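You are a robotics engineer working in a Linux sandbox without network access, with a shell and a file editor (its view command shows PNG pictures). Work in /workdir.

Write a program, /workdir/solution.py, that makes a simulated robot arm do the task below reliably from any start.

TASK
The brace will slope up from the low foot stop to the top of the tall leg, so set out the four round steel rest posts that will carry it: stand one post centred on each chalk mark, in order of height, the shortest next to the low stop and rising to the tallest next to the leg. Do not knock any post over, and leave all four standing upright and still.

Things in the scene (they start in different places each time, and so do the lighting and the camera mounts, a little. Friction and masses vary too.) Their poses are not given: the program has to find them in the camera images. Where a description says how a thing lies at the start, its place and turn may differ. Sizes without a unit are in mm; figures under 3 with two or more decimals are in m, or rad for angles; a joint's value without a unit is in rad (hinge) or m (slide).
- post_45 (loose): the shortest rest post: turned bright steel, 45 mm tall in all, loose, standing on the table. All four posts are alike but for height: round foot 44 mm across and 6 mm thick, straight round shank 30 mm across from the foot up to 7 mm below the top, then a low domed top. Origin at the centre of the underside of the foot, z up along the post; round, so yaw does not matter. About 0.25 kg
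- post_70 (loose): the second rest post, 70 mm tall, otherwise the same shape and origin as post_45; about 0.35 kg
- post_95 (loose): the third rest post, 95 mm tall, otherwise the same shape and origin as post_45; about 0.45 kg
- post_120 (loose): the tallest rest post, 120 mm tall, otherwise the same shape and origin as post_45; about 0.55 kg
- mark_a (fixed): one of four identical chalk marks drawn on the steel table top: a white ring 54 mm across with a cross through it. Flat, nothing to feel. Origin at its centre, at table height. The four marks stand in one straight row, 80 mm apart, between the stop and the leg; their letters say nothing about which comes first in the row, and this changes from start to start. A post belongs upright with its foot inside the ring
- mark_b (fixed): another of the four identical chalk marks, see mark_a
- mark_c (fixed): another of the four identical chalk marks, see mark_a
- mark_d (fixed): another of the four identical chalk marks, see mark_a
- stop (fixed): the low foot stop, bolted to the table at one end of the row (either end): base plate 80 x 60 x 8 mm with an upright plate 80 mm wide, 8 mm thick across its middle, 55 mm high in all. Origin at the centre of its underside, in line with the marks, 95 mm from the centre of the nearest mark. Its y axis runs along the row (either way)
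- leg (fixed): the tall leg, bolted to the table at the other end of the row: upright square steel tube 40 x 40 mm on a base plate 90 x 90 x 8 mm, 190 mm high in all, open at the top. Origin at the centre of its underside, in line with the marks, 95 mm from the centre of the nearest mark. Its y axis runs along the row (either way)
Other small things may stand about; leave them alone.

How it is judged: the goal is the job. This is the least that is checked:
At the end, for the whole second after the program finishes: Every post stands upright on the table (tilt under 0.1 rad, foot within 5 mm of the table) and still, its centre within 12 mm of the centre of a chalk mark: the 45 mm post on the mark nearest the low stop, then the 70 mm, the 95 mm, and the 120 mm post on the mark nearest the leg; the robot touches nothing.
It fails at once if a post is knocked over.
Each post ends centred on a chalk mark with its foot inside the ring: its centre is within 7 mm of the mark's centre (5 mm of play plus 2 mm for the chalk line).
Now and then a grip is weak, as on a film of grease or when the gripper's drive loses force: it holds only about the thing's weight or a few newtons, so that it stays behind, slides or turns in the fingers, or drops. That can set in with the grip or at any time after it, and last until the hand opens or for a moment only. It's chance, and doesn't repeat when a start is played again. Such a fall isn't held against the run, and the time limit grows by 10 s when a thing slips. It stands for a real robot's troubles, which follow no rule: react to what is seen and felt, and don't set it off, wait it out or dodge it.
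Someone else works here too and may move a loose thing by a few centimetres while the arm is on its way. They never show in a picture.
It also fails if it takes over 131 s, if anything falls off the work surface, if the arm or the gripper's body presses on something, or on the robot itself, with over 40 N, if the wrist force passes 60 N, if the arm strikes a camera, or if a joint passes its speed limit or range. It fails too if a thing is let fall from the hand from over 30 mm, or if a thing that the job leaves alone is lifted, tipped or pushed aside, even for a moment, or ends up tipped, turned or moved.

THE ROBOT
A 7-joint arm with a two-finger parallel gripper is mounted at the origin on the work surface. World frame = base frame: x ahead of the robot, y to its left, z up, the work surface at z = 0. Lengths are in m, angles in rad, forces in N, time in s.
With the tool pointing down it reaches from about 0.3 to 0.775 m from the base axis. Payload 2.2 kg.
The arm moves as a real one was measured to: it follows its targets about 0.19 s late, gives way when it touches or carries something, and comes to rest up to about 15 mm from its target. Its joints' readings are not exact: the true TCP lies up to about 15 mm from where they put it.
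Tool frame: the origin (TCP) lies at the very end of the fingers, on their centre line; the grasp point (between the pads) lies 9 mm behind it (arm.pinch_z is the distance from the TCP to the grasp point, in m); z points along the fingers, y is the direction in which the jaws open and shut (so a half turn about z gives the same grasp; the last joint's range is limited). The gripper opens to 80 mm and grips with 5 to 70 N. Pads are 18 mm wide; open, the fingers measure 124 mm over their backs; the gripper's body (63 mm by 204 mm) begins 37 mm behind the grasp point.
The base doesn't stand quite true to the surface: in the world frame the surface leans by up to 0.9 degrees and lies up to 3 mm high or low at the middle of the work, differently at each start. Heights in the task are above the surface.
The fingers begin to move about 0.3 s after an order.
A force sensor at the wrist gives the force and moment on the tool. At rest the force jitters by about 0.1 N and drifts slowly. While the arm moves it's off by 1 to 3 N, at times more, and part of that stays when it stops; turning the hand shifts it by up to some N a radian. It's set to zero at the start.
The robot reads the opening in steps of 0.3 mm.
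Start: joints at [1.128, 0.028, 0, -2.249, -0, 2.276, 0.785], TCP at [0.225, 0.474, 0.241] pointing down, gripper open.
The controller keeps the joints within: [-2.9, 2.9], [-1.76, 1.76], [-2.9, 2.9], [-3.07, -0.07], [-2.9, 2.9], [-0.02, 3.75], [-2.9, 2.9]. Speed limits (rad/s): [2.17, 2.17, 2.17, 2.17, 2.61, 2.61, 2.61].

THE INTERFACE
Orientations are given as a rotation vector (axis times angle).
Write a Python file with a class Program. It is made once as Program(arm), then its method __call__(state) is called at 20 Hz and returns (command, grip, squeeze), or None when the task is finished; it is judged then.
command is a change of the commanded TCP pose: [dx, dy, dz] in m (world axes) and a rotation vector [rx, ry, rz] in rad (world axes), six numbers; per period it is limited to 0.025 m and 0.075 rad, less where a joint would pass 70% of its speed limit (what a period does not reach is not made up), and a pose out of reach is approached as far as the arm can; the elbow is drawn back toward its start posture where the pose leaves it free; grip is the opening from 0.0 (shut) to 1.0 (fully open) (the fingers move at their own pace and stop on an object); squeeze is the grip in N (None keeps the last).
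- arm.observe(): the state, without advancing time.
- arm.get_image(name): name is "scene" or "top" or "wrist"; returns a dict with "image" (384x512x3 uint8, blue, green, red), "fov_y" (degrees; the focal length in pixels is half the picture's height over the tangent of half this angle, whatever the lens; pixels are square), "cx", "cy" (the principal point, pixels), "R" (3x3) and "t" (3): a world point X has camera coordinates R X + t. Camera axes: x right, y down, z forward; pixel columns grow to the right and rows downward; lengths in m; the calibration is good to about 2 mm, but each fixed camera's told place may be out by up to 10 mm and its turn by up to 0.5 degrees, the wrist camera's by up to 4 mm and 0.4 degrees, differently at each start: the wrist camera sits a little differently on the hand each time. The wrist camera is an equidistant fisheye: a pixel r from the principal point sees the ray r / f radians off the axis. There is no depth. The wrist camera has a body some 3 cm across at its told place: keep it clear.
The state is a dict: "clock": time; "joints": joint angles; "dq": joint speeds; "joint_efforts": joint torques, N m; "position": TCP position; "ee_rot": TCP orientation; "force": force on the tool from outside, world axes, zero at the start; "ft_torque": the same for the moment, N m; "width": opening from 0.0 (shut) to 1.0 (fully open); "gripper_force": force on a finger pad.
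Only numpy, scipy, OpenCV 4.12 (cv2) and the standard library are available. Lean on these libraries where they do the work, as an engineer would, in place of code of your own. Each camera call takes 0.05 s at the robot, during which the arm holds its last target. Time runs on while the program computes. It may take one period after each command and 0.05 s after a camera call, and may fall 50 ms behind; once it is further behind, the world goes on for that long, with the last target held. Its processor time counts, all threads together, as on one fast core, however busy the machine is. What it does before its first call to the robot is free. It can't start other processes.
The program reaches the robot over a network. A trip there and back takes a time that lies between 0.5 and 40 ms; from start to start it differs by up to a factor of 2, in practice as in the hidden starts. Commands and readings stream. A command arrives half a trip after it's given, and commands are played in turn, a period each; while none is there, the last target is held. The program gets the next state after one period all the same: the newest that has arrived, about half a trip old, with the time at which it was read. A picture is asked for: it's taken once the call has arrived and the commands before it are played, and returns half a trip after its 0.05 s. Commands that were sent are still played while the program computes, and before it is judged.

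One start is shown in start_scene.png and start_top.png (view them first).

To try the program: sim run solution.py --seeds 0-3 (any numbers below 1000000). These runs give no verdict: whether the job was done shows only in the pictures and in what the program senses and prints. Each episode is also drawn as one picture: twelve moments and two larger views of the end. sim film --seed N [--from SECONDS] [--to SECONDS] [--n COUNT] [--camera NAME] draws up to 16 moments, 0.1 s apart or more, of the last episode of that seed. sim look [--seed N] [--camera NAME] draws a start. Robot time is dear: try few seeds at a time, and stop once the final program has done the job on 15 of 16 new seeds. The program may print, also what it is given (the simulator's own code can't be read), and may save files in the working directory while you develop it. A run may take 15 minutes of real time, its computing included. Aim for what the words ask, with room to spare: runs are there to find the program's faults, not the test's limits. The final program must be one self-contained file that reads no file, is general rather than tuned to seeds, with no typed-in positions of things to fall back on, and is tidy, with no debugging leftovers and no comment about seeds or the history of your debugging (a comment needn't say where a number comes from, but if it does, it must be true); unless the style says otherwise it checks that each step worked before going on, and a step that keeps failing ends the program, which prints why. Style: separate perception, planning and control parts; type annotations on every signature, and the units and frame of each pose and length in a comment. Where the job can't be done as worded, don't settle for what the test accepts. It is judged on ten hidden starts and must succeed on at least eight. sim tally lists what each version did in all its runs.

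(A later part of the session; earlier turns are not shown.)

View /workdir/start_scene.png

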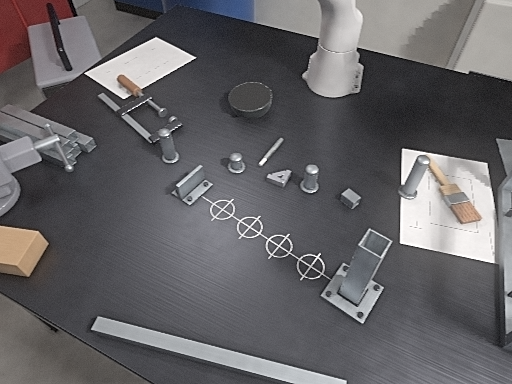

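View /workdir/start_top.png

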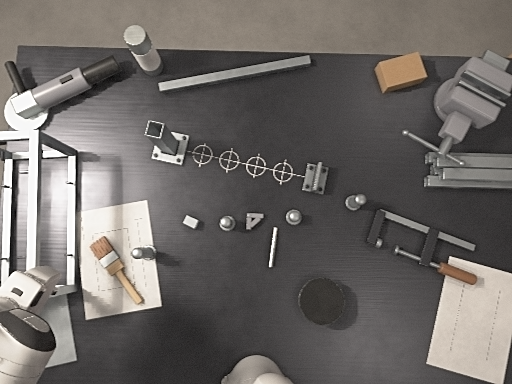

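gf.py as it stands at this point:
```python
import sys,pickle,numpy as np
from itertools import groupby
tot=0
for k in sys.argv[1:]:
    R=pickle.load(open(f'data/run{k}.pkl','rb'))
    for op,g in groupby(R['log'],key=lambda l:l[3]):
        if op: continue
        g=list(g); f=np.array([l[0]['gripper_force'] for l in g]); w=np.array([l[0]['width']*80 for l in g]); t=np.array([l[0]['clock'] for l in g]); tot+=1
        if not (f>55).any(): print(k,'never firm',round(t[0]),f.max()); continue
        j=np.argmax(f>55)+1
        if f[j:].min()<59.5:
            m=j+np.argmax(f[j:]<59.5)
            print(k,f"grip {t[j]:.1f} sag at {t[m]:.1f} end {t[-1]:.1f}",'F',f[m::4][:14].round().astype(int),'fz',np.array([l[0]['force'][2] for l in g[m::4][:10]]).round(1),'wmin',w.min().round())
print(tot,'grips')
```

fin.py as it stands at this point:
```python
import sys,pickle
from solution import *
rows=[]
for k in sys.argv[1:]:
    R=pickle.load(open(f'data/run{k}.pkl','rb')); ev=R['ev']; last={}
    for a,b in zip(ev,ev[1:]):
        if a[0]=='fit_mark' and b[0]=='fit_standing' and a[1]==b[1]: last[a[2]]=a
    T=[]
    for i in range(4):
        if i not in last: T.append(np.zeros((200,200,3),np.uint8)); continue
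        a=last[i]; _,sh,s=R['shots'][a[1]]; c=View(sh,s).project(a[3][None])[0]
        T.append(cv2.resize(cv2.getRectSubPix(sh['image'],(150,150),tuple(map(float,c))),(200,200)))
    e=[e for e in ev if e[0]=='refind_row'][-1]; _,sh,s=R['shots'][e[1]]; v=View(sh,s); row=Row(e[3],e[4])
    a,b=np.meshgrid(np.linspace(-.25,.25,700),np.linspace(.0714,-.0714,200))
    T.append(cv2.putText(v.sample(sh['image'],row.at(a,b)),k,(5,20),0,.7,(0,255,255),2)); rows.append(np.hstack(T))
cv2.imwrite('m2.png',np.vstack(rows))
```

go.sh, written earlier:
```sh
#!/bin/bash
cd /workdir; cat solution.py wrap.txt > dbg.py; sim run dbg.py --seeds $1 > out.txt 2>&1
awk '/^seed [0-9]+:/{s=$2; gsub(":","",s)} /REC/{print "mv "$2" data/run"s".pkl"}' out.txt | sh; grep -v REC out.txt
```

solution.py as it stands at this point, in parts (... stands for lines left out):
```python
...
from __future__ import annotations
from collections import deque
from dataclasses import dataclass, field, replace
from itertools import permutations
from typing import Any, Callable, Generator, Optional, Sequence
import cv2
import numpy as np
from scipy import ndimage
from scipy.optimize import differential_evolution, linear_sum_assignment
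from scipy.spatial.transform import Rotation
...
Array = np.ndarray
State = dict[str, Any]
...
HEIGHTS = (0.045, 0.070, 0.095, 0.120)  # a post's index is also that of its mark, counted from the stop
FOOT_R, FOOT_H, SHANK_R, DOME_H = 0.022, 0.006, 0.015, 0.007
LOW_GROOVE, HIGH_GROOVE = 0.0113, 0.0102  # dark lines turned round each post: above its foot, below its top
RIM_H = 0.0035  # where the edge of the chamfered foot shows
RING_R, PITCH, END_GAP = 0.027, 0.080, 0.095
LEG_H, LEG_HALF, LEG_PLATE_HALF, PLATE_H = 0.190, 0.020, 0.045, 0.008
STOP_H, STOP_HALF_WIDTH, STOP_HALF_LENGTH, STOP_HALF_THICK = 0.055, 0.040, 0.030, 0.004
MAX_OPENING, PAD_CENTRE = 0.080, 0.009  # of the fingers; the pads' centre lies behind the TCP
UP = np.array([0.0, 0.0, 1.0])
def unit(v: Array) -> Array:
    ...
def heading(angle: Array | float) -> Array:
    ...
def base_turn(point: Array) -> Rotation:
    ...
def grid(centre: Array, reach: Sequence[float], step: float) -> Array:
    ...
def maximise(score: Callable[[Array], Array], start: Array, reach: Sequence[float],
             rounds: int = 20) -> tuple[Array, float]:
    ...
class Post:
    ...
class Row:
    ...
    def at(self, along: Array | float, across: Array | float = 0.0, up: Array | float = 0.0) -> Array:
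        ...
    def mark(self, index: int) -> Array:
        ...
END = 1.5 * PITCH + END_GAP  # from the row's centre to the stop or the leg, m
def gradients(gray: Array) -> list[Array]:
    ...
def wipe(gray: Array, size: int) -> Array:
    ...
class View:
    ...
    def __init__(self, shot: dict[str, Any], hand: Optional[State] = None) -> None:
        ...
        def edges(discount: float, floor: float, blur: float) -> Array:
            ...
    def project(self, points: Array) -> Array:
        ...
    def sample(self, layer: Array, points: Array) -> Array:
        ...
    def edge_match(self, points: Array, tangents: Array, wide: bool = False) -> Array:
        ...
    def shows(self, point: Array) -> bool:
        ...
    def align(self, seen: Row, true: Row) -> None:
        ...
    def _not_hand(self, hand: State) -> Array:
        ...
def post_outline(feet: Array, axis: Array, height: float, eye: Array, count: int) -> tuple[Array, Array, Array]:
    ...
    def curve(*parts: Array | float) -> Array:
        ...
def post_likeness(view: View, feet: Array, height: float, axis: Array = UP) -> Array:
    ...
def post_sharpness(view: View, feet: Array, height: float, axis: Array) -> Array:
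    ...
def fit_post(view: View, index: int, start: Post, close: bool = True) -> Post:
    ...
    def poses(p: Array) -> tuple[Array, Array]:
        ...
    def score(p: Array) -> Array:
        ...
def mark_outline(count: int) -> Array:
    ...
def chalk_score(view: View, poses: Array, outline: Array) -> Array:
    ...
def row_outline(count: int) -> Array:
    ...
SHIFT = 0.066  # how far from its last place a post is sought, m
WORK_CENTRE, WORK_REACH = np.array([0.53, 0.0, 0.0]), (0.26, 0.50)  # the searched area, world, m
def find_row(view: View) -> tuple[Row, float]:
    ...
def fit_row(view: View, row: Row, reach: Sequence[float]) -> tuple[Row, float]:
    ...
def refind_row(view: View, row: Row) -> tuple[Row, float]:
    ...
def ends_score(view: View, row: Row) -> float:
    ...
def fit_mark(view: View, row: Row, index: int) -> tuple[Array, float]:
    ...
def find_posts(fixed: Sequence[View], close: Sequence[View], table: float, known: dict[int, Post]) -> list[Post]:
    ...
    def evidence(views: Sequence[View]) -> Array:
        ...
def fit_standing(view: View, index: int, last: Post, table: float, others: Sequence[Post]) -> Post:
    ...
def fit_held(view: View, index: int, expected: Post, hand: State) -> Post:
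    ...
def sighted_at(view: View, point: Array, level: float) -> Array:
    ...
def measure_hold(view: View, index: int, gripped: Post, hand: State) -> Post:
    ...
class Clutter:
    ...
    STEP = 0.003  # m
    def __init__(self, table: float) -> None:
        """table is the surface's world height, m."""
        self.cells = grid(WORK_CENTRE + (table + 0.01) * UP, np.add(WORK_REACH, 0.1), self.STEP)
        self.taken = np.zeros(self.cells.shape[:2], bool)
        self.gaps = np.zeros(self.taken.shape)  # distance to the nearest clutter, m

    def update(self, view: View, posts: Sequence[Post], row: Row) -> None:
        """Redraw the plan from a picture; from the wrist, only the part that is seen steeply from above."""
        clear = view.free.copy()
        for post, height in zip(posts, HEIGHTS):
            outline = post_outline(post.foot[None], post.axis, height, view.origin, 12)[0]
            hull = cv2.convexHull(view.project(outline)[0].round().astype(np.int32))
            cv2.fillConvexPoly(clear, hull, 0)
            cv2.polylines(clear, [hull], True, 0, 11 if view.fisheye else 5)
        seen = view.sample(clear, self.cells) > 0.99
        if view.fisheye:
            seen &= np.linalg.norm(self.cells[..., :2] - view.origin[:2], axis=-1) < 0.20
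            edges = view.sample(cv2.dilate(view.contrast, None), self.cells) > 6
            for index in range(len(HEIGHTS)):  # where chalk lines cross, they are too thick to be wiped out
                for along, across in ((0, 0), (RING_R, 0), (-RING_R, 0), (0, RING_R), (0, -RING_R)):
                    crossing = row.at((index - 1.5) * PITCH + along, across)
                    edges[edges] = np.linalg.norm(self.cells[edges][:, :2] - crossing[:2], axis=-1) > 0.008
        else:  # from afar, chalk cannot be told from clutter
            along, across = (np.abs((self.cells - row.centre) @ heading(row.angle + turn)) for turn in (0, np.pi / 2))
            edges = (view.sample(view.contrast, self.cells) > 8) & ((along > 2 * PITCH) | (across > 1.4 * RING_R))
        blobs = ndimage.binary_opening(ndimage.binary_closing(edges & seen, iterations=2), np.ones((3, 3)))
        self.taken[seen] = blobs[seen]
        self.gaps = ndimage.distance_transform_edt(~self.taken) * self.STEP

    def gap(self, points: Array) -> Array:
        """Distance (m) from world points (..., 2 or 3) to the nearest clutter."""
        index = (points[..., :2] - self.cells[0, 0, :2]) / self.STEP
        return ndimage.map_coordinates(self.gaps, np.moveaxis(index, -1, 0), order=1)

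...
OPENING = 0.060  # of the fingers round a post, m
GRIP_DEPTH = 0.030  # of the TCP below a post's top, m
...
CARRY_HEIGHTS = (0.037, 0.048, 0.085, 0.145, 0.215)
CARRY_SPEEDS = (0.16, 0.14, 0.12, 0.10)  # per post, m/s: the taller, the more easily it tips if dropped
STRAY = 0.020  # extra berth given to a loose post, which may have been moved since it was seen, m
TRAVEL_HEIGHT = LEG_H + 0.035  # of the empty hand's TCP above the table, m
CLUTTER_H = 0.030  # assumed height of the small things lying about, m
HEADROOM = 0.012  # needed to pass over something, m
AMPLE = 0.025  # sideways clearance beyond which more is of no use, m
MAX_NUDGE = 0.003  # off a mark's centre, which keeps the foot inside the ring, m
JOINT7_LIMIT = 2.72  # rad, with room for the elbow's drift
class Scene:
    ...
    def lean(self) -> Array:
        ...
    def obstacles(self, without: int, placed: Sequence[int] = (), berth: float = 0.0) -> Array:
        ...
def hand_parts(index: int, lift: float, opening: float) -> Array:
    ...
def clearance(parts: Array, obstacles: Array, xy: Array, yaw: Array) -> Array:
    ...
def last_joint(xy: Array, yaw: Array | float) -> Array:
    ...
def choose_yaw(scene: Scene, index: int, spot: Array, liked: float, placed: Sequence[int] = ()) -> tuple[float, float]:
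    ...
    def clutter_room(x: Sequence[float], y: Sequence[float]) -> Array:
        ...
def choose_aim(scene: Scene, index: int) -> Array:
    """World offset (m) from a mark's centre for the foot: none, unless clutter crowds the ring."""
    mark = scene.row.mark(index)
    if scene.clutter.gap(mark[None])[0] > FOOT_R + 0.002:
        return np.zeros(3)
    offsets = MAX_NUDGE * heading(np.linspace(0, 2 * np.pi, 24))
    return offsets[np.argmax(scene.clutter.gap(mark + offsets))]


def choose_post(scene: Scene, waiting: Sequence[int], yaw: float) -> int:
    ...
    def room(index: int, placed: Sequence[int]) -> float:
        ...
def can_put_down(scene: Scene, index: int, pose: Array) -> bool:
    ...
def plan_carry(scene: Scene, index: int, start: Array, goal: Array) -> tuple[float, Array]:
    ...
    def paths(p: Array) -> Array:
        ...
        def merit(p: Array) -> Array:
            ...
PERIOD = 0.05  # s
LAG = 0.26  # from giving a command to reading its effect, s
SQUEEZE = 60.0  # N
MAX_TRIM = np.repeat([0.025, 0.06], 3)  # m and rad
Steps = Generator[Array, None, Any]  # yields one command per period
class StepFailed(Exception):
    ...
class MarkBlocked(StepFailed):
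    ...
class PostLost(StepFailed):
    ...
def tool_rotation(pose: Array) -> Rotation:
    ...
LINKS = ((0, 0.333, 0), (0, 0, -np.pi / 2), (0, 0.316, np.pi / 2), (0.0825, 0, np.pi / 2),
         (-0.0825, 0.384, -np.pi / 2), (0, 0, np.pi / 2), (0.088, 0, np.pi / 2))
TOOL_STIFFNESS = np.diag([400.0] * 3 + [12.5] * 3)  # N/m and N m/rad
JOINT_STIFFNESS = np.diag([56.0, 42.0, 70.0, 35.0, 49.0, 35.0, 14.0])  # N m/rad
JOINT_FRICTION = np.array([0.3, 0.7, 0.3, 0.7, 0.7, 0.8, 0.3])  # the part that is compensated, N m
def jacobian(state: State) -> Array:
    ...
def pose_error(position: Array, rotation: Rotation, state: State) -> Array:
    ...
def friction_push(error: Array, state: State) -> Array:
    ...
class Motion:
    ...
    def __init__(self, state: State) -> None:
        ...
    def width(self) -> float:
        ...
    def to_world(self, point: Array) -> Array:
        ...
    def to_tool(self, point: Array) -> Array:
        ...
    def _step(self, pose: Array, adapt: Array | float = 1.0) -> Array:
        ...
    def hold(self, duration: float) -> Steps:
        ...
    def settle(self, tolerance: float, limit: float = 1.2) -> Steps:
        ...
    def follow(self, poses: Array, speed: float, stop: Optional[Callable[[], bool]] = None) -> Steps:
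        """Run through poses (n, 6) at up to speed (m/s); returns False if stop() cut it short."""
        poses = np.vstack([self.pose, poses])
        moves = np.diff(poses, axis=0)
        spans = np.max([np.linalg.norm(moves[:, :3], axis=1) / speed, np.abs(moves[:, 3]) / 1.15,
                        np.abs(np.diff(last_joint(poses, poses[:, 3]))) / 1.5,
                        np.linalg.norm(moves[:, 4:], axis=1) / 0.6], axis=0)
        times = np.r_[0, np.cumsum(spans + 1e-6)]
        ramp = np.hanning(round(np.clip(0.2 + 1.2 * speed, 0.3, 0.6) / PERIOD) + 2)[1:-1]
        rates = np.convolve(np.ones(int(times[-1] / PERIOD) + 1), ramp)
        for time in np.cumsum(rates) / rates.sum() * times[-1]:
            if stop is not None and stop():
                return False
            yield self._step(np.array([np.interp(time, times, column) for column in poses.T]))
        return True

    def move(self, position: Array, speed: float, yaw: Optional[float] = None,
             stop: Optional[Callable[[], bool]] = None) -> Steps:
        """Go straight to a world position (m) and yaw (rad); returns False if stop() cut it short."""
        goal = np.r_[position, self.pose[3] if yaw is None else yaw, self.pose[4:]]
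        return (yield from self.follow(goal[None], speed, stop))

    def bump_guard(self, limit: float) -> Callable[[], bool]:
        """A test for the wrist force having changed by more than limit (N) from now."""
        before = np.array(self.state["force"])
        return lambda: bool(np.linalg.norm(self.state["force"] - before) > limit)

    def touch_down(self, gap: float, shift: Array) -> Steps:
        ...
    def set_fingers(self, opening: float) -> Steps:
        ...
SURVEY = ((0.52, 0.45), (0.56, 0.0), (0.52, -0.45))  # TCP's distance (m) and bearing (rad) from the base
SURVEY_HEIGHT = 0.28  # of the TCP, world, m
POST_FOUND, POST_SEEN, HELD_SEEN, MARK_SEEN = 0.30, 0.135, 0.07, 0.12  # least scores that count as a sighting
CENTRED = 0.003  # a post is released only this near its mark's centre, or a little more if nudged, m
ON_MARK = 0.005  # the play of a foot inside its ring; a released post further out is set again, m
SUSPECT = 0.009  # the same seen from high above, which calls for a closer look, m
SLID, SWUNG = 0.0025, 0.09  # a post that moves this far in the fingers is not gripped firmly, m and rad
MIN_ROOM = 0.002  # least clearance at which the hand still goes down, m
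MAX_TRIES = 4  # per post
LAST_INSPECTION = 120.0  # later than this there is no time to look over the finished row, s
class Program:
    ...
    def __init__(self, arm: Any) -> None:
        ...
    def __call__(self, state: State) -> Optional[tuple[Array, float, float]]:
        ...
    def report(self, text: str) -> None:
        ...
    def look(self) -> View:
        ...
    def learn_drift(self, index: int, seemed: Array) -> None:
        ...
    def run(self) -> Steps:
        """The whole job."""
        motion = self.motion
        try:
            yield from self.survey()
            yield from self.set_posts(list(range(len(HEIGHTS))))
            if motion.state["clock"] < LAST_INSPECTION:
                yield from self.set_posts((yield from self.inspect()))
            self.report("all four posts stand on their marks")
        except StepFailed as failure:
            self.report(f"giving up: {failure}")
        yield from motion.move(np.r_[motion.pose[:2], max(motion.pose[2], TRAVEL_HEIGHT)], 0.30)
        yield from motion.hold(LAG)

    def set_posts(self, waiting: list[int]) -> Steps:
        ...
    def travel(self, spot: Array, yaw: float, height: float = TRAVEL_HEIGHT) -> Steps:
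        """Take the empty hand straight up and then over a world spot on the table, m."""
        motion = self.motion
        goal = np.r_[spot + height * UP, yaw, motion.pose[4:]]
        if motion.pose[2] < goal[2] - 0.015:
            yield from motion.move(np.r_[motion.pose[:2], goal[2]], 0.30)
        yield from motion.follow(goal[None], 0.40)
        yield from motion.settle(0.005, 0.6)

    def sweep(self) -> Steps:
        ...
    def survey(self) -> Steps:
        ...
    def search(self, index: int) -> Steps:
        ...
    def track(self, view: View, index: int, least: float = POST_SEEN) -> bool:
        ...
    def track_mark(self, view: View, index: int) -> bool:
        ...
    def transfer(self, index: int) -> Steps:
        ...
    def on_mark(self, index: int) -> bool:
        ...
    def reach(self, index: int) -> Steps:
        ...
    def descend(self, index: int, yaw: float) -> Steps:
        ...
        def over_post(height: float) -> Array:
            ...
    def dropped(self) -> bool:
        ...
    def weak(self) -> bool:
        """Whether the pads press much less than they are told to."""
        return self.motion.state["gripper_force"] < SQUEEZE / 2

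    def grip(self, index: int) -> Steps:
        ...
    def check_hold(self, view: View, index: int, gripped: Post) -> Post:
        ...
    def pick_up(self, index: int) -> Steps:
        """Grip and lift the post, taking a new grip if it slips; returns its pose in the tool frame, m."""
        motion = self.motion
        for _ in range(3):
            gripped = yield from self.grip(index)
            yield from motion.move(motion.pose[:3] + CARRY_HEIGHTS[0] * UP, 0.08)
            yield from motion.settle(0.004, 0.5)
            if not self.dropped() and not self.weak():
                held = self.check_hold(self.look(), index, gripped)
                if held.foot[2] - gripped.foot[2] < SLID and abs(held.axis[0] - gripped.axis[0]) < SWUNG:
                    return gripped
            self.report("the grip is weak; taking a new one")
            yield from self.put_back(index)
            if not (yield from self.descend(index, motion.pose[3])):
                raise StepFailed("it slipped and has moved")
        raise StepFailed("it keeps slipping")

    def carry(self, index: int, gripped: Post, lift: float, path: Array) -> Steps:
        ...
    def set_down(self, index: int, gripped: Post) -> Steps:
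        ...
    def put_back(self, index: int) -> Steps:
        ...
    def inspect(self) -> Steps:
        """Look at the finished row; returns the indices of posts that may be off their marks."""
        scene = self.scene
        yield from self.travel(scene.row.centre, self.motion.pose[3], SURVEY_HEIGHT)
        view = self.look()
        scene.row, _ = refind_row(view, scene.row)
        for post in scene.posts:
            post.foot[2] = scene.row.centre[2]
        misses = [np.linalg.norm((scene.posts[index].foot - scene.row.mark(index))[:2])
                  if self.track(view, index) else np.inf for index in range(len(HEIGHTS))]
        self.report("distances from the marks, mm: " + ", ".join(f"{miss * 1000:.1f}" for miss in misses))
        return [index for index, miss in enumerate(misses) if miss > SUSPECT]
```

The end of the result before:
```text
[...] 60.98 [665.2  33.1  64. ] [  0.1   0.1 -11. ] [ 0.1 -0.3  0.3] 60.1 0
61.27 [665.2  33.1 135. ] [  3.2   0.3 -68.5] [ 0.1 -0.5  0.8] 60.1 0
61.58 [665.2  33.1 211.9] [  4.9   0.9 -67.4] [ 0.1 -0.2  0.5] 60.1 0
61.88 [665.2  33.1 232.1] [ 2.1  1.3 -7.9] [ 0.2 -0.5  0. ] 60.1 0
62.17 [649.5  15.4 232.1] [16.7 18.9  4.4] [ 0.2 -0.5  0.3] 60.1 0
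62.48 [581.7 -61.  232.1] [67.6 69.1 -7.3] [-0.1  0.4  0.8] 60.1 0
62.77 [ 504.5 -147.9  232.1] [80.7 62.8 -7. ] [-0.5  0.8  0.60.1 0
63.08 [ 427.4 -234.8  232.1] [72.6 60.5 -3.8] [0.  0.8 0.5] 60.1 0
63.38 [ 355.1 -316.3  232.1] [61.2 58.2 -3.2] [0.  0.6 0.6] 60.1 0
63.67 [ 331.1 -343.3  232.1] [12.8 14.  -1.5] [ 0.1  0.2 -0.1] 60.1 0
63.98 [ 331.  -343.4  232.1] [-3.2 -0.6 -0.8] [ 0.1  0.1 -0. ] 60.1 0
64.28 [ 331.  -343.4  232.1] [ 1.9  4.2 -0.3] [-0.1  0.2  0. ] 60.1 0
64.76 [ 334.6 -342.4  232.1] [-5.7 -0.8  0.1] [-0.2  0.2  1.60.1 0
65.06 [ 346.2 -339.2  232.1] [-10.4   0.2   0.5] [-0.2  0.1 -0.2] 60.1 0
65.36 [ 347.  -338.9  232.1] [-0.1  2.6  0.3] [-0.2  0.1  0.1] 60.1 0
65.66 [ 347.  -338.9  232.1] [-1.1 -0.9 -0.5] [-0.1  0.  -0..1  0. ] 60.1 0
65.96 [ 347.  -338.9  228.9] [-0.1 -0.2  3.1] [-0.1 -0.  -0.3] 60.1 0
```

```bash
cd /workdir && grep -n "motion.move(" solution.py; cat > e12.py <<'EOF'
exec(open('ed.py').read())
rep('''        """Whether the pads press much less than they are told to."""
        return self.motion.state["gripper_force"] < SQUEEZE / 2
''','''        """Whether the pads press less than they are told to, which is the first sign of a slip."""
        return self.motion.state["gripper_force"] < 0.93 * SQUEEZE
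''')
rep('''            yield from motion.move(motion.pose[:3] + CARRY_HEIGHTS[0] * UP, 0.08)
            yield from motion.settle(0.004, 0.5)
            if not self.dropped() and not self.weak():
''','''            lifted = yield from motion.move(motion.pose[:3] + CARRY_HEIGHTS[0] * UP, 0.08, self.weak)
            yield from motion.settle(0.004, 0.5)
            if lifted and not self.dropped() and not self.weak():
''')
rep('''    def move(self, position: Array, speed: float, yaw: Optional[float] = None,
             stop: Optional[Callable[[], bool]] = None) -> Steps:
        """Go straight to a world position (m) and yaw (rad); returns False if stop() cut it short."""
        goal = np.r_[position, self.pose[3] if yaw is None else yaw, self.pose[4:]]
        return (yield from self.follow(goal[None], speed, stop))
''','''    def move(self, position: Array, speed: float, stop: Optional[Callable[[], bool]] = None) -> Steps:
        """Go straight to a world position (m) at up to speed (m/s); returns False if stop() cut it short."""
        return (yield from self.follow(np.r_[position, self.pose[3:]][None], speed, stop))
''')
rep('''"""Run through poses (n, 6) at up to speed''','''"""Run through poses (n, 6; see tool_rotation) at up to speed''') if False else None
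rep('''        """Run through poses (n, 6) at up to speed (m/s); returns False if stop() cut it short."""''','''        """Run through world poses (n, 6), m and rad, at up to speed (m/s); returns False if stop() cut it short."""''')
save()
EOF
python3 e12.py; awk 'length>120' solution.py; md5sum solution.py; ./go.sh 107-110 && python3 sm.py 107 108 109 110; python3 gf.py 107 108 109 110; python3 fin.py 107 108 109 110
```

View /workdir/m2.png

```text
906:        yield from motion.move(np.r_[motion.pose[:2], max(motion.pose[2], TRAVEL_HEIGHT)], 0.30)
938:            yield from motion.move(np.r_[motion.pose[:2], goal[2]], 0.30)
1015:            yield from motion.move(motion.pose[:3] + lift * UP, 0.08)
1116:            yield from motion.move(motion.pose[:3] + CARRY_HEIGHTS[0] * UP, 0.08)
1172:                yield from motion.move(motion.pose[:3] + 0.020 * UP, 0.06)
8030935a8fb13e6d94f816a6ba372513  solution.py
seed 107: ran (86.73 s, 11.4 s of it while the program computed)
  peaks (forces smoothed over 0.04 s; joint_speed as a share of its limit): {'wrist_N': 5.35, 'joint_speed': 0.49}
  printed:
      26.9 s  the 120 mm post is set
      43.1 s  the 95 mm post is set
      59.6 s  the 70 mm post is set
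      81.3 s  the 45 mm post is set
      84.4 s  distances from the marks, mm: 2.8, 4.0, 3.9, 2.2
      84.4 s  all four posts stand on their marks
seed 108: ran (94.11 s, 12.37 s of it while the program computed)
  peaks (forces smoothed over 0.04 s; joint_speed as a share of its limit): {'wrist_N': 5.64, 'joint_speed': 0.57}; upsets: ['post_45 was moved 27 mm at 10.5 s']
  printed:
      26.8 s  the 120 mm post is set
      35.8 s  the grip is weak; taking a new one
      50.2 s  the 95 mm post is set
      67.5 s  the 70 mm post is set
      88.5 s  the 45 mm post is set
      91.8 s  distances from the marks, mm: 2.3, 1.1, 1.8, 4.2
      91.8 s  all four posts stand on their marks
seed 109: ran (85.73 s, 11.47 s of it while the program computed)
  peaks (forces smoothed over 0.04 s; joint_speed as a share of its limit): {'wrist_N': 7.39, 'joint_speed': 0.44}
  printed:
      29.6 s  the 120 mm post is set
      45.3 s  the 95 mm post is set
      62.0 s  the 70 mm post is set
      80.3 s  the 45 mm post is set
      83.4 s  distances from the marks, mm: 0.8, 0.5, 4.1, 2.3
      83.4 s  all four posts stand on their marks
seed 110: ran (93.41 s, 11.19 s of it while the program computed)
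  peaks (forces smoothed over 0.04 s; joint_speed as a share of its limit): {'wrist_N': 6.42, 'joint_speed': 0.58}
  printed:
      29.7 s  the 120 mm post is set
      49.6 s  the 95 mm post is set
      65.1 s  the 70 mm post is set
      88.0 s  the 45 mm post is set
      91.1 s  distances from the marks, mm: 2.4, 2.6, 3.4, 2.9
      91.1 s  all four posts stand on their marks
seed 107 drawn, picture: /workdir/pics/film_53_107.png
seed 108 drawn, picture: /workdir/pics/film_53_108.png
seed 109 drawn, picture: /workdir/pics/film_53_109.png
seed 110 drawn, picture: /workdir/pics/film_53_110.png
4 run
seed 107
{'refind_row': [29, 48], 'find_posts': [39, 50, 55], 'fit_standing': [22, 23, 23], 'fit_held': [16, 18, 19], 'fit_mark': [22, 27, 29]}
 released miss {3: 1.7, 2: 1.1, 1: 2.5, 0: 2.9} looks while held [4, 4, 4, 4]
  carry 3 0.037 room 33 pick room 128 yaw [84.  83.7]
  carry 2 0.037 room 37 pick room 100 yaw [91.2 91.1]
  carry 1 0.037 room 29 pick room 87 yaw [92.5 93. ]
  carry 0 0.048 room 24 pick room 42 yaw [55.1 71.9]
seed 108
{'refind_row': [22, 47], 'find_posts': [42, 46, 48], 'fit_standing': [8, 17, 19], 'fit_held': [20, 20, 21], 'fit_mark': [15, 16, 19]}
 released miss {3: 4.6, 2: 1.7, 1: 0.6, 0: 2.0} looks while held [7, 4, 4, 4]
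  carry 3 0.048 room 31 pick room 133 yaw [-77.4 -77.5]
  carry 2 0.037 room 25 pick room 104 yaw [-77.8 -78.4]
  carry 1 0.037 room 29 pick room 106 yaw [-74.4 -73.9]
  carry 0 0.037 room 47 pick room 111 yaw [-74.8 -77.9]
seed 109
{'refind_row': [23, 43], 'find_posts': [39, 43, 50], 'fit_standing': [6, 18, 18], 'fit_held': [17, 18, 19], 'fit_mark': [22, 22, 24]}
 released miss {3: 3.1, 2: 3.7, 1: 1.0, 0: 0.2} looks while held [4, 4, 4, 4]
  carry 3 0.048 room 27 pick room 46 yaw [-72.9 -81.9]
  carry 2 0.048 room 40 pick room 75 yaw [-60.7 -74.7]
  carry 1 0.037 room 29 pick room 37 yaw [-36.7 -73.6]
  carry 0 0.037 room 19 pick room 24 yaw [-80.8 -97.8]
seed 110
{'refind_row': [30, 50], 'find_posts': [42, 45, 45], 'fit_standing': [17, 19, 19], 'fit_held': [18, 20, 21], 'fit_mark': [20, 22, 23]}
 released miss {3: 2.2, 2: 2.3, 1: 1.3, 0: 1.2} looks while held [4, 4, 4, 4]
  carry 3 0.048 room 25 pick room 62 yaw [-67.  -95.6]
  carry 2 0.037 room 26 pick room 26 yaw [ 65.8 -79.5]
  carry 1 0.037 room 33 pick room 30 yaw [ -90.6 -100.6]
  carry 0 0.048 room 25 pick room 60 yaw [161.6 -88. ]
108 grip 35.3 sag at 35.4 end 35.7 F [33 24] fz [0.5 1.2] wmin 29.0
17 grips
```

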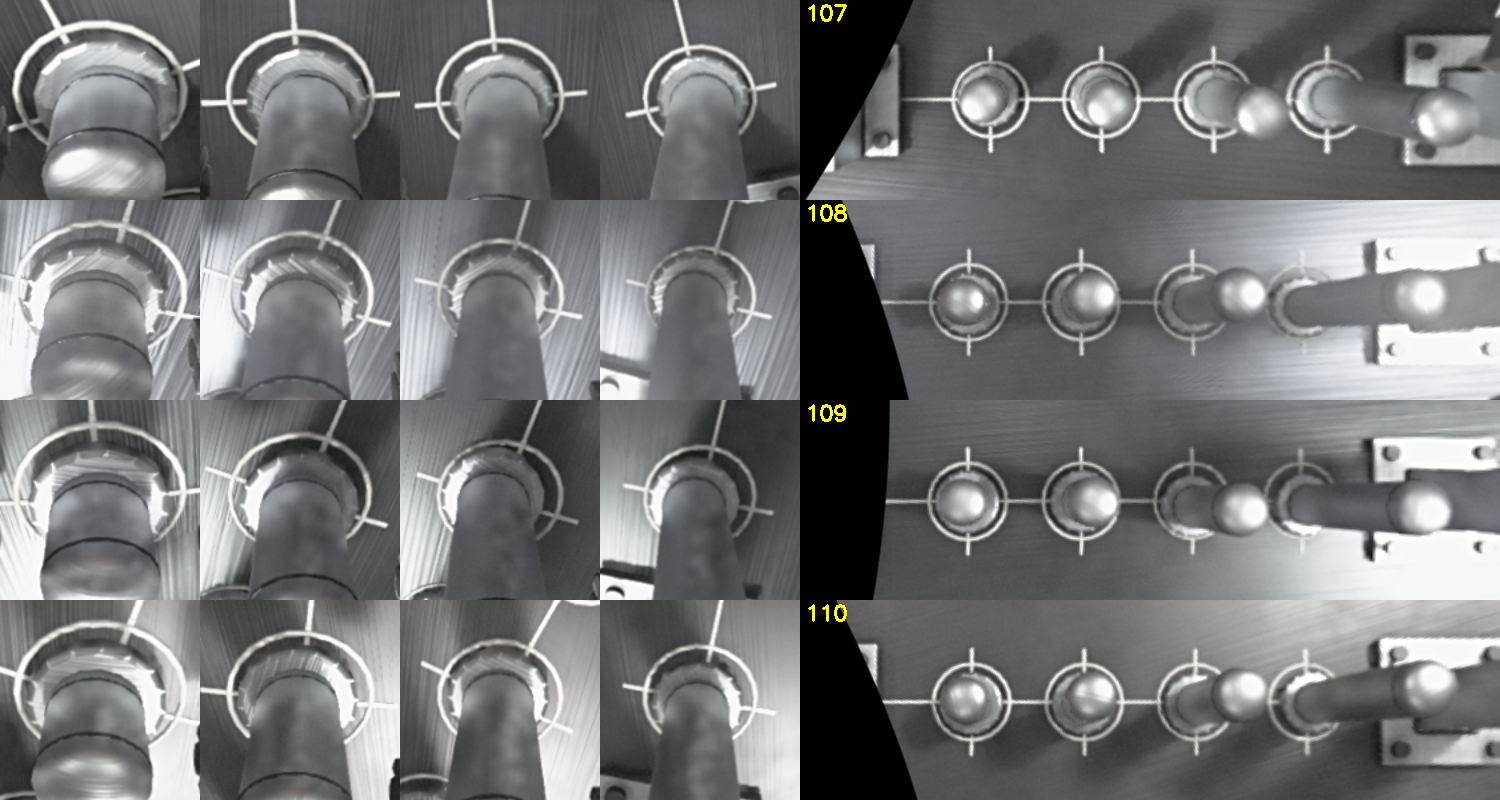

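```bash
cd /workdir && python3 - <<'EOF'
import pickle,numpy as np
np.set_printoptions(precision=1,suppress=True,linewidth=170)
for k in (108,109):
  R=pickle.load(open(f'/workdir/data/run{k}.pkl','rb'))
  for name,n,i,p,ax,sc,x in R['ev']:
    st=R['shots'][n][2]
    if name=='fit_standing' and sc<.14 or (k==108 and 20<st['clock']<27.5 and name!='plan_carry'): print(k,f"{st['clock']:.1f}",name,i,p*1000,round(sc,2),st['position']*1000)
EOF
./go.sh 111-114 && python3 sm.py 111 112 113 114; python3 gf.py 111 112 113 114; python3 fin.py 111 112 113 114
```

View /workdir/m2.png

```text
108 11.9 fit_standing 0 [ 427.5 -110.1    9.1] 0.08 [445.2  53.9 233.3]
108 22.8 fit_held 3 [668.8 126.1  56. ] 0.25 [666.4 124.8 146.5]
108 22.8 fit_mark 3 [668.9 126.5   7.6] 0.27 [666.4 124.8 146.5]
108 24.5 fit_held 3 [671.2 125.5  19.2] 0.23 [669.  124.7 109.4]
108 24.5 fit_mark 3 [668.6 127.7   8.6] 0.21 [669.  124.7 109.4]
108 25.7 fit_held 3 [671.9 125.6   8.1] 0.23 [669.4 124.8  98.2]
108 25.7 fit_mark 3 [668.7 127.6   9.9] 0.2 [669.4 124.8  98.2]
108 26.8 fit_mark 3 [668.5 127.6   9.5] 0.22 [673.4 125.6 102. ]
108 26.8 fit_standing 3 [671.8 125.4   7.7] 0.22 [673.4 125.6 102. ]
109 32.5 fit_standing 1 [497.6 214.   13.6] 0.06 [509.  -85.  236.5]
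seed 111: ran (85.44 s, 11.4 s of it while the program computed)
  peaks (forces smoothed over 0.04 s; joint_speed as a share of its limit): {'wrist_N': 5.69, 'joint_speed': 0.58}
  printed:
      27.6 s  the 120 mm post is set
      48.6 s  the 95 mm post is set
      64.1 s  the 70 mm post is set
      79.9 s  the 45 mm post is set
      83.1 s  distances from the marks, mm: 3.8, 3.4, 2.3, 1.8
      83.1 s  all four posts stand on their marks
seed 112: ran (85.83 s, 12.03 s of it while the program computed)
  peaks (forces smoothed over 0.04 s; joint_speed as a share of its limit): {'wrist_N': 7.42, 'joint_speed': 0.57}
  printed:
      17.6 s  the grip is weak; taking a new one
      29.6 s  the 120 mm post is set
      46.3 s  the 95 mm post is set
      64.9 s  the 70 mm post is set
      80.3 s  the 45 mm post is set
      83.5 s  distances from the marks, mm: 3.3, 6.3, 4.2, 1.4
      83.5 s  all four posts stand on their marks
seed 113: ran (85.34 s, 11.91 s of it while the program computed)
  peaks (forces smoothed over 0.04 s; joint_speed as a share of its limit): {'wrist_N': 5.26, 'joint_speed': 0.55}
  printed:
      27.4 s  the 120 mm post is set
      42.1 s  the 95 mm post is set
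      50.9 s  the grip is weak; taking a new one
      64.8 s  the 70 mm post is set
      79.9 s  the 45 mm post is set
      83.0 s  distances from the marks, mm: 0.9, 3.1, 2.9, 2.9
      83.0 s  all four posts stand on their marks
seed 114: ran (88.41 s, 12.14 s of it while the program computed)
  peaks (forces smoothed over 0.04 s; joint_speed as a share of its limit): {'wrist_N': 6.85, 'joint_speed': 0.5}
  printed:
      26.1 s  the 120 mm post is set
      43.5 s  the 95 mm post is set
      58.9 s  the 70 mm post is set
      68.0 s  the grip is weak; taking a new one
      83.0 s  the 45 mm post is set
      86.1 s  distances from the marks, mm: 1.0, 3.1, 3.7, 1.0
      86.1 s  all four posts stand on their marks
seed 111 drawn, picture: /workdir/pics/film_57_111.png
seed 112 drawn, picture: /workdir/pics/film_57_112.png
seed 113 drawn, picture: /workdir/pics/film_57_113.png
seed 114 drawn, picture: /workdir/pics/film_57_114.png
4 run
seed 111
{'refind_row': [28, 46], 'find_posts': [32, 45, 51], 'fit_standing': [17, 17, 18], 'fit_held': [17, 17, 19], 'fit_mark': [27, 28, 30]}
 released miss {3: 0.8, 2: 2.0, 1: 2.0, 0: 2.0} looks while held [4, 4, 4, 4]
  carry 3 0.037 room 34 pick room 260 yaw [80.1 80.5]
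  carry 2 0.048 room 43 pick room 43 yaw [84.1 84.7]
  carry 1 0.037 room 28 pick room 26 yaw [125.   94.7]
  carry 0 0.037 room 29 pick room 94 yaw [84.6 84.6]
seed 112
{'refind_row': [29, 48], 'find_posts': [42, 45, 46], 'fit_standing': [18, 19, 20], 'fit_held': [18, 19, 20], 'fit_mark': [27, 28, 29]}
 released miss {3: 1.9, 2: 1.7, 1: 3.0, 0: 2.4} looks while held [4, 4, 4, 4]
  carry 3 0.037 room 34 pick room 34 yaw [104.8  79.6]
  carry 2 0.037 room 43 pick room 88 yaw [82.4 81.6]
  carry 1 0.048 room 29 pick room 82 yaw [79.1 80.2]
  carry 0 0.037 room 30 pick room 68 yaw [85.8 80.9]
seed 113
{'refind_row': [27, 47], 'find_posts': [42, 48, 51], 'fit_standing': [15, 18, 20], 'fit_held': [16, 16, 16], 'fit_mark': [27, 28, 30]}
 released miss {3: 1.4, 2: 1.2, 1: 2.1, 0: 0.5} looks while held [4, 4, 4, 4]
  carry 3 0.037 room 33 pick room 180 yaw [77.8 75.5]
  carry 2 0.037 room 30 pick room 32 yaw [130.1  97.6]
  carry 1 0.048 room 20 pick room 23 yaw [140.9  99.6]
  carry 0 0.037 room 30 pick room 32 yaw [110.4  84.3]
seed 114
{'refind_row': [27, 47], 'find_posts': [40, 46, 55], 'fit_standing': [23, 23, 24], 'fit_held': [18, 18, 19], 'fit_mark': [26, 28, 29]}
 released miss {3: 0.7, 2: 1.0, 1: 2.4, 0: 2.1} looks while held [4, 4, 4, 4]
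  carry 3 0.037 room 35 pick room 147 yaw [96.9 95.9]
  carry 2 0.037 room 32 pick room 82 yaw [107.8 108.3]
  carry 1 0.037 room 30 pick room 28 yaw [158.2 118.4]
  carry 0 0.048 room 28 pick room 42 yaw [116.8 117.3]
111 grip 36.8 sag at 44.3 end 47.3 F [39 60 60 60 60 60 60 60 60 60 60 60 60] fz [-3.7 -4.1 -3.8 -3.5 -3.5 -4.  -4.7 -4.3 -3.9 -3.6] wmin 29.0
112 grip 17.1 sag at 17.3 end 17.6 F [28 24] fz [0.5 0.6] wmin 29.0
112 grip 72.7 sag at 75.1 end 79.2 F [45 60 60 60 60 60 60 60 60 60 60 60 60 60] fz [-2.6 -2.5 -2.7 -1.8 -3.1 -2.4 -2.5 -3.  -2.9 -2.3] wmin 29.0
113 grip 50.4 sag at 50.6 end 50.8 F [21 18] fz [ 1.1 -0.4] wmin 29.0
114 grip 67.6 sag at 67.7 end 68.0 F [49 30] fz [0.9 1.2] wmin 29.0
19 grips
```

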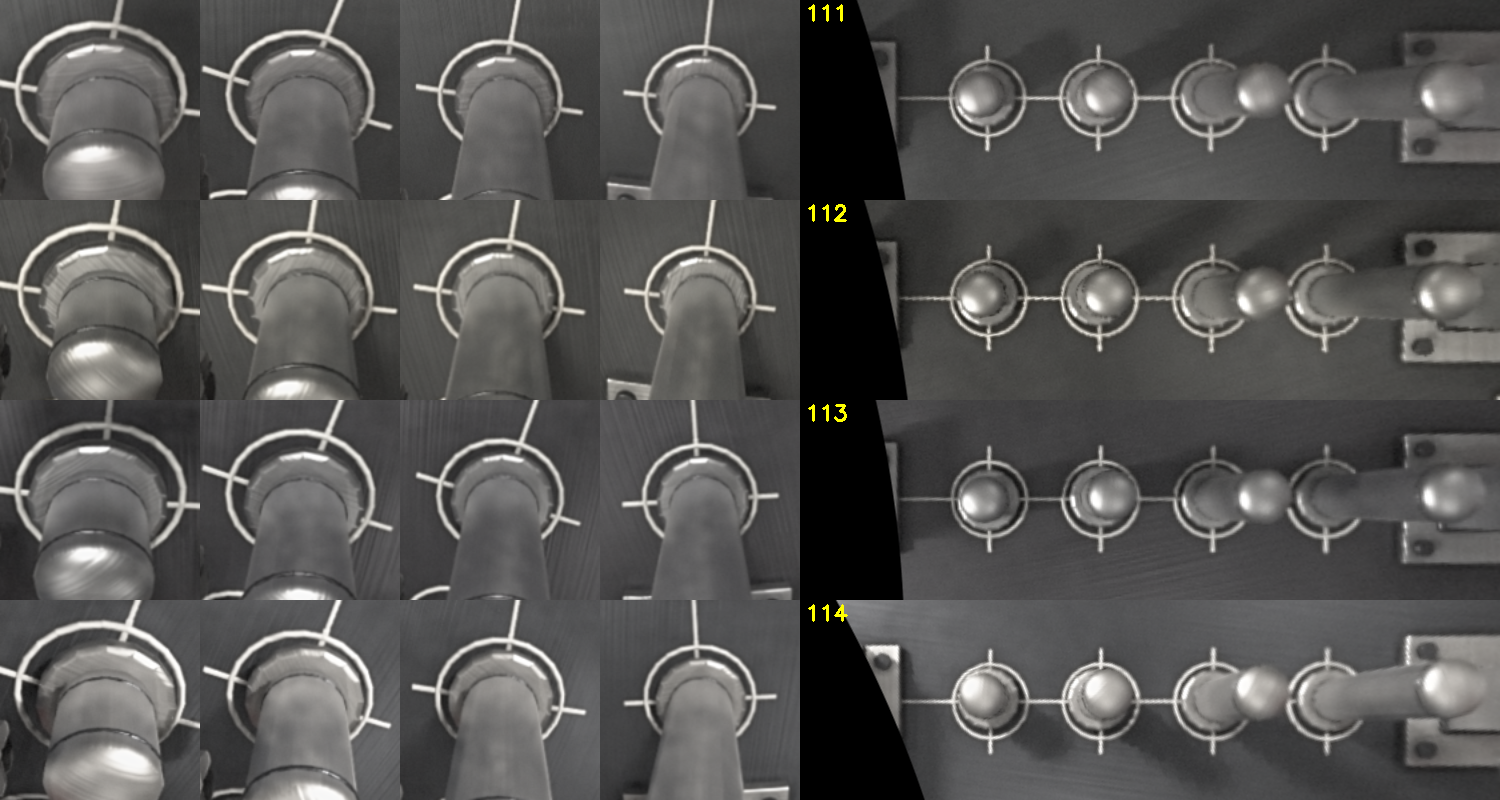

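```bash
cd /workdir && cat > t13.py <<'EOF'
import sys,pickle
from solution import *
out=[]
for k in sys.argv[1:]:
    R=pickle.load(open(f'data/run{k}.pkl','rb')); ev=R['ev']; g={}
    for j,e in enumerate(ev):
        if e[0]=='plan_carry':
            c=Clutter(0.); c.taken=e[4]; c.gaps=ndimage.distance_transform_edt(~c.taken)*c.STEP
            m=e[3][-1]; gap=c.gap(m[None])[0]; g[e[2]]=round(gap*1000)
            if gap<FOOT_R+.002:
                n=[x for x in range(e[1]+1) if R['shots'][x][0]=='wrist'][2 if False else 1]
                _,sh,s=R['shots'][n]; v=View(sh,s); cells=grid(np.r_[m[:2],ev[0][3][2]],(.08,.08),.0008)
                im=v.sample(sh['image'],cells); t=c.gap(cells)<.0015; im[t]=im[t]*.5+(0,0,127)
                out.append(cv2.putText(im,f'{k}/{e[2]}',(5,20),0,.6,(0,255,255),2))
    print(k,g)
cv2.imwrite('m2.png',np.hstack(out))
EOF
python3 t13.py 12 13 14 16 $(seq 100 114)
```

View /workdir/m2.png

```text
12 {3: 38, 2: 116, 1: 49, 0: 8}
13 {3: 31, 2: 100, 1: 150, 0: 70}
14 {3: 30, 2: 107, 1: 110, 0: 59}
16 {3: 35, 2: 74, 1: 45, 0: 72}
100 {3: 28, 2: 104, 1: 124, 0: 73}
101 {2: 107, 3: 38, 1: 128, 0: 58}
102 {3: 50, 2: 121, 1: 138, 0: 57}
103 {3: 48, 2: 128, 1: 128, 0: 52}
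104 {3: 46, 2: 122, 1: 117, 0: 36}
105 {3: 2, 2: 78, 1: 141, 0: 61}
106 {3: 31, 2: 34, 1: 113, 0: 59}
107 {3: 52, 2: 132, 1: 100, 0: 60}
108 {3: 10, 2: 76, 1: 148, 0: 60}
109 {3: 29, 2: 8, 1: 66, 0: 65}
110 {3: 26, 2: 105, 1: 110, 0: 65}
111 {3: 40, 2: 120, 1: 135, 0: 56}
112 {3: 48, 2: 128, 1: 120, 0: 43}
113 {3: 49, 2: 118, 1: 124, 0: 49}
114 {3: 48, 2: 127, 1: 137, 0: 56}
```

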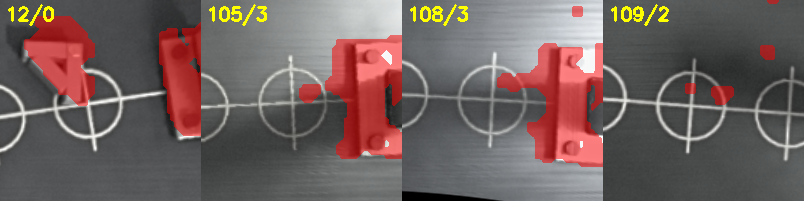

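```bash
cd /workdir && cp solution.py sol_v107.py && cat > e13.py <<'EOF'
exec(open('ed.py').read())
rep('''        self.gaps = np.zeros(self.taken.shape)  # distance to the nearest clutter, m
''','''        self.gaps = np.zeros(self.taken.shape)  # distance to the nearest clutter, m
        self.bulky_gaps = self.gaps  # the same without specks, which may be mere glare, m
''')
rep('''        self.gaps = ndimage.distance_transform_edt(~self.taken) * self.STEP

    def gap(self, points: Array) -> Array:
        """Distance (m) from world points (..., 2 or 3) to the nearest clutter."""
        index = (points[..., :2] - self.cells[0, 0, :2]) / self.STEP
        return ndimage.map_coordinates(self.gaps, np.moveaxis(index, -1, 0), order=1)
''','''        self.gaps, self.bulky_gaps = (ndimage.distance_transform_edt(~taken) * self.STEP
                                      for taken in (self.taken, ndimage.grey_opening(self.taken, 7)))

    def gap(self, points: Array, bulky: bool = False) -> Array:
        """Distance (m) from world points (..., 2 or 3) to the nearest clutter, or to the nearest bulky piece."""
        index = (points[..., :2] - self.cells[0, 0, :2]) / self.STEP
        return ndimage.map_coordinates(self.bulky_gaps if bulky else self.gaps, np.moveaxis(index, -1, 0), order=1)
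''')
rep("if scene.clutter.gap(mark[None])[0] > FOOT_R + 0.002:","if scene.clutter.gap(mark[None], bulky=True)[0] > FOOT_R + 0.002:")
rep("scene.clutter.gap(mark + offsets))]","scene.clutter.gap(mark + offsets, bulky=True))]")
rep('"distances from the marks, mm: "','"rough distances from the marks, mm: "')
save()
EOF
python3 e13.py; awk 'length>120' solution.py; sed -i 's/distance_transform_edt(~c.taken)/distance_transform_edt(~ndimage.grey_opening(c.taken,7))/' t13.py; python3 t13.py 12 $(seq 100 114)
cp solution.py fake.py; cat >> fake.py <<'EOF'

_P=Program
class Program(_P):
    t0=None; done=False
    def carry(s,index,*a):
        if index==3 and not s.done: s.t0=s.motion.state['clock']+1.2; s.done=True
        return (yield from super().carry(index,*a))
    def __call__(s,st):
        if s.t0 and st['clock']>s.t0:
            if s.motion.opening>0: s.t0=None
            else: st=dict(st,gripper_force=40.)
        return super().__call__(st)
EOF
sim run fake.py --seeds 108-108
```

```text
12 {3: 59, 2: 124, 1: 49, 0: 16}
100 {3: 54, 2: 131, 1: 154, 0: 97}
101 {2: 107, 3: 38, 1: 128, 0: 58}
102 {3: 57, 2: 124, 1: 156, 0: 77}
103 {3: 54, 2: 131, 1: 162, 0: 175}
104 {3: 49, 2: 125, 1: 129, 0: 59}
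105 {3: 27, 2: 106, 1: 145, 0: 66}
106 {3: 31, 2: 110, 1: 151, 0: 65}
107 {3: 57, 2: 134, 1: 140, 0: 60}
108 {3: 31, 2: 107, 1: 155, 0: 62}
109 {3: 31, 2: 107, 1: 152, 0: 73}
110 {3: 32, 2: 110, 1: 112, 0: 68}
111 {3: 47, 2: 126, 1: 135, 0: 61}
112 {3: 58, 2: 131, 1: 135, 0: 58}
113 {3: 55, 2: 128, 1: 130, 0: 56}
114 {3: 54, 2: 131, 1: 159, 0: 82}
seed 108: ran (104.54 s, 12.78 s of it while the program computed)
  peaks (forces smoothed over 0.04 s; joint_speed as a share of its limit): {'wrist_N': 8.91, 'joint_speed': 0.57}; upsets: ['post_45 was moved 27 mm at 10.3 s']
  printed:
      17.7 s  the grip is weak; taking a new one
      25.5 s  the 120 mm post: the grip gave way
      44.9 s  the 120 mm post is set
      63.7 s  the 95 mm post is set
      81.8 s  the 70 mm post is set
      98.9 s  the 45 mm post is set
     102.2 s  rough distances from the marks, mm: 4.5, 0.4, 2.0, 2.1
     102.2 s  all four posts stand on their marks
seed 108 drawn, picture: /workdir/pics/film_58_108.png
1 run
```

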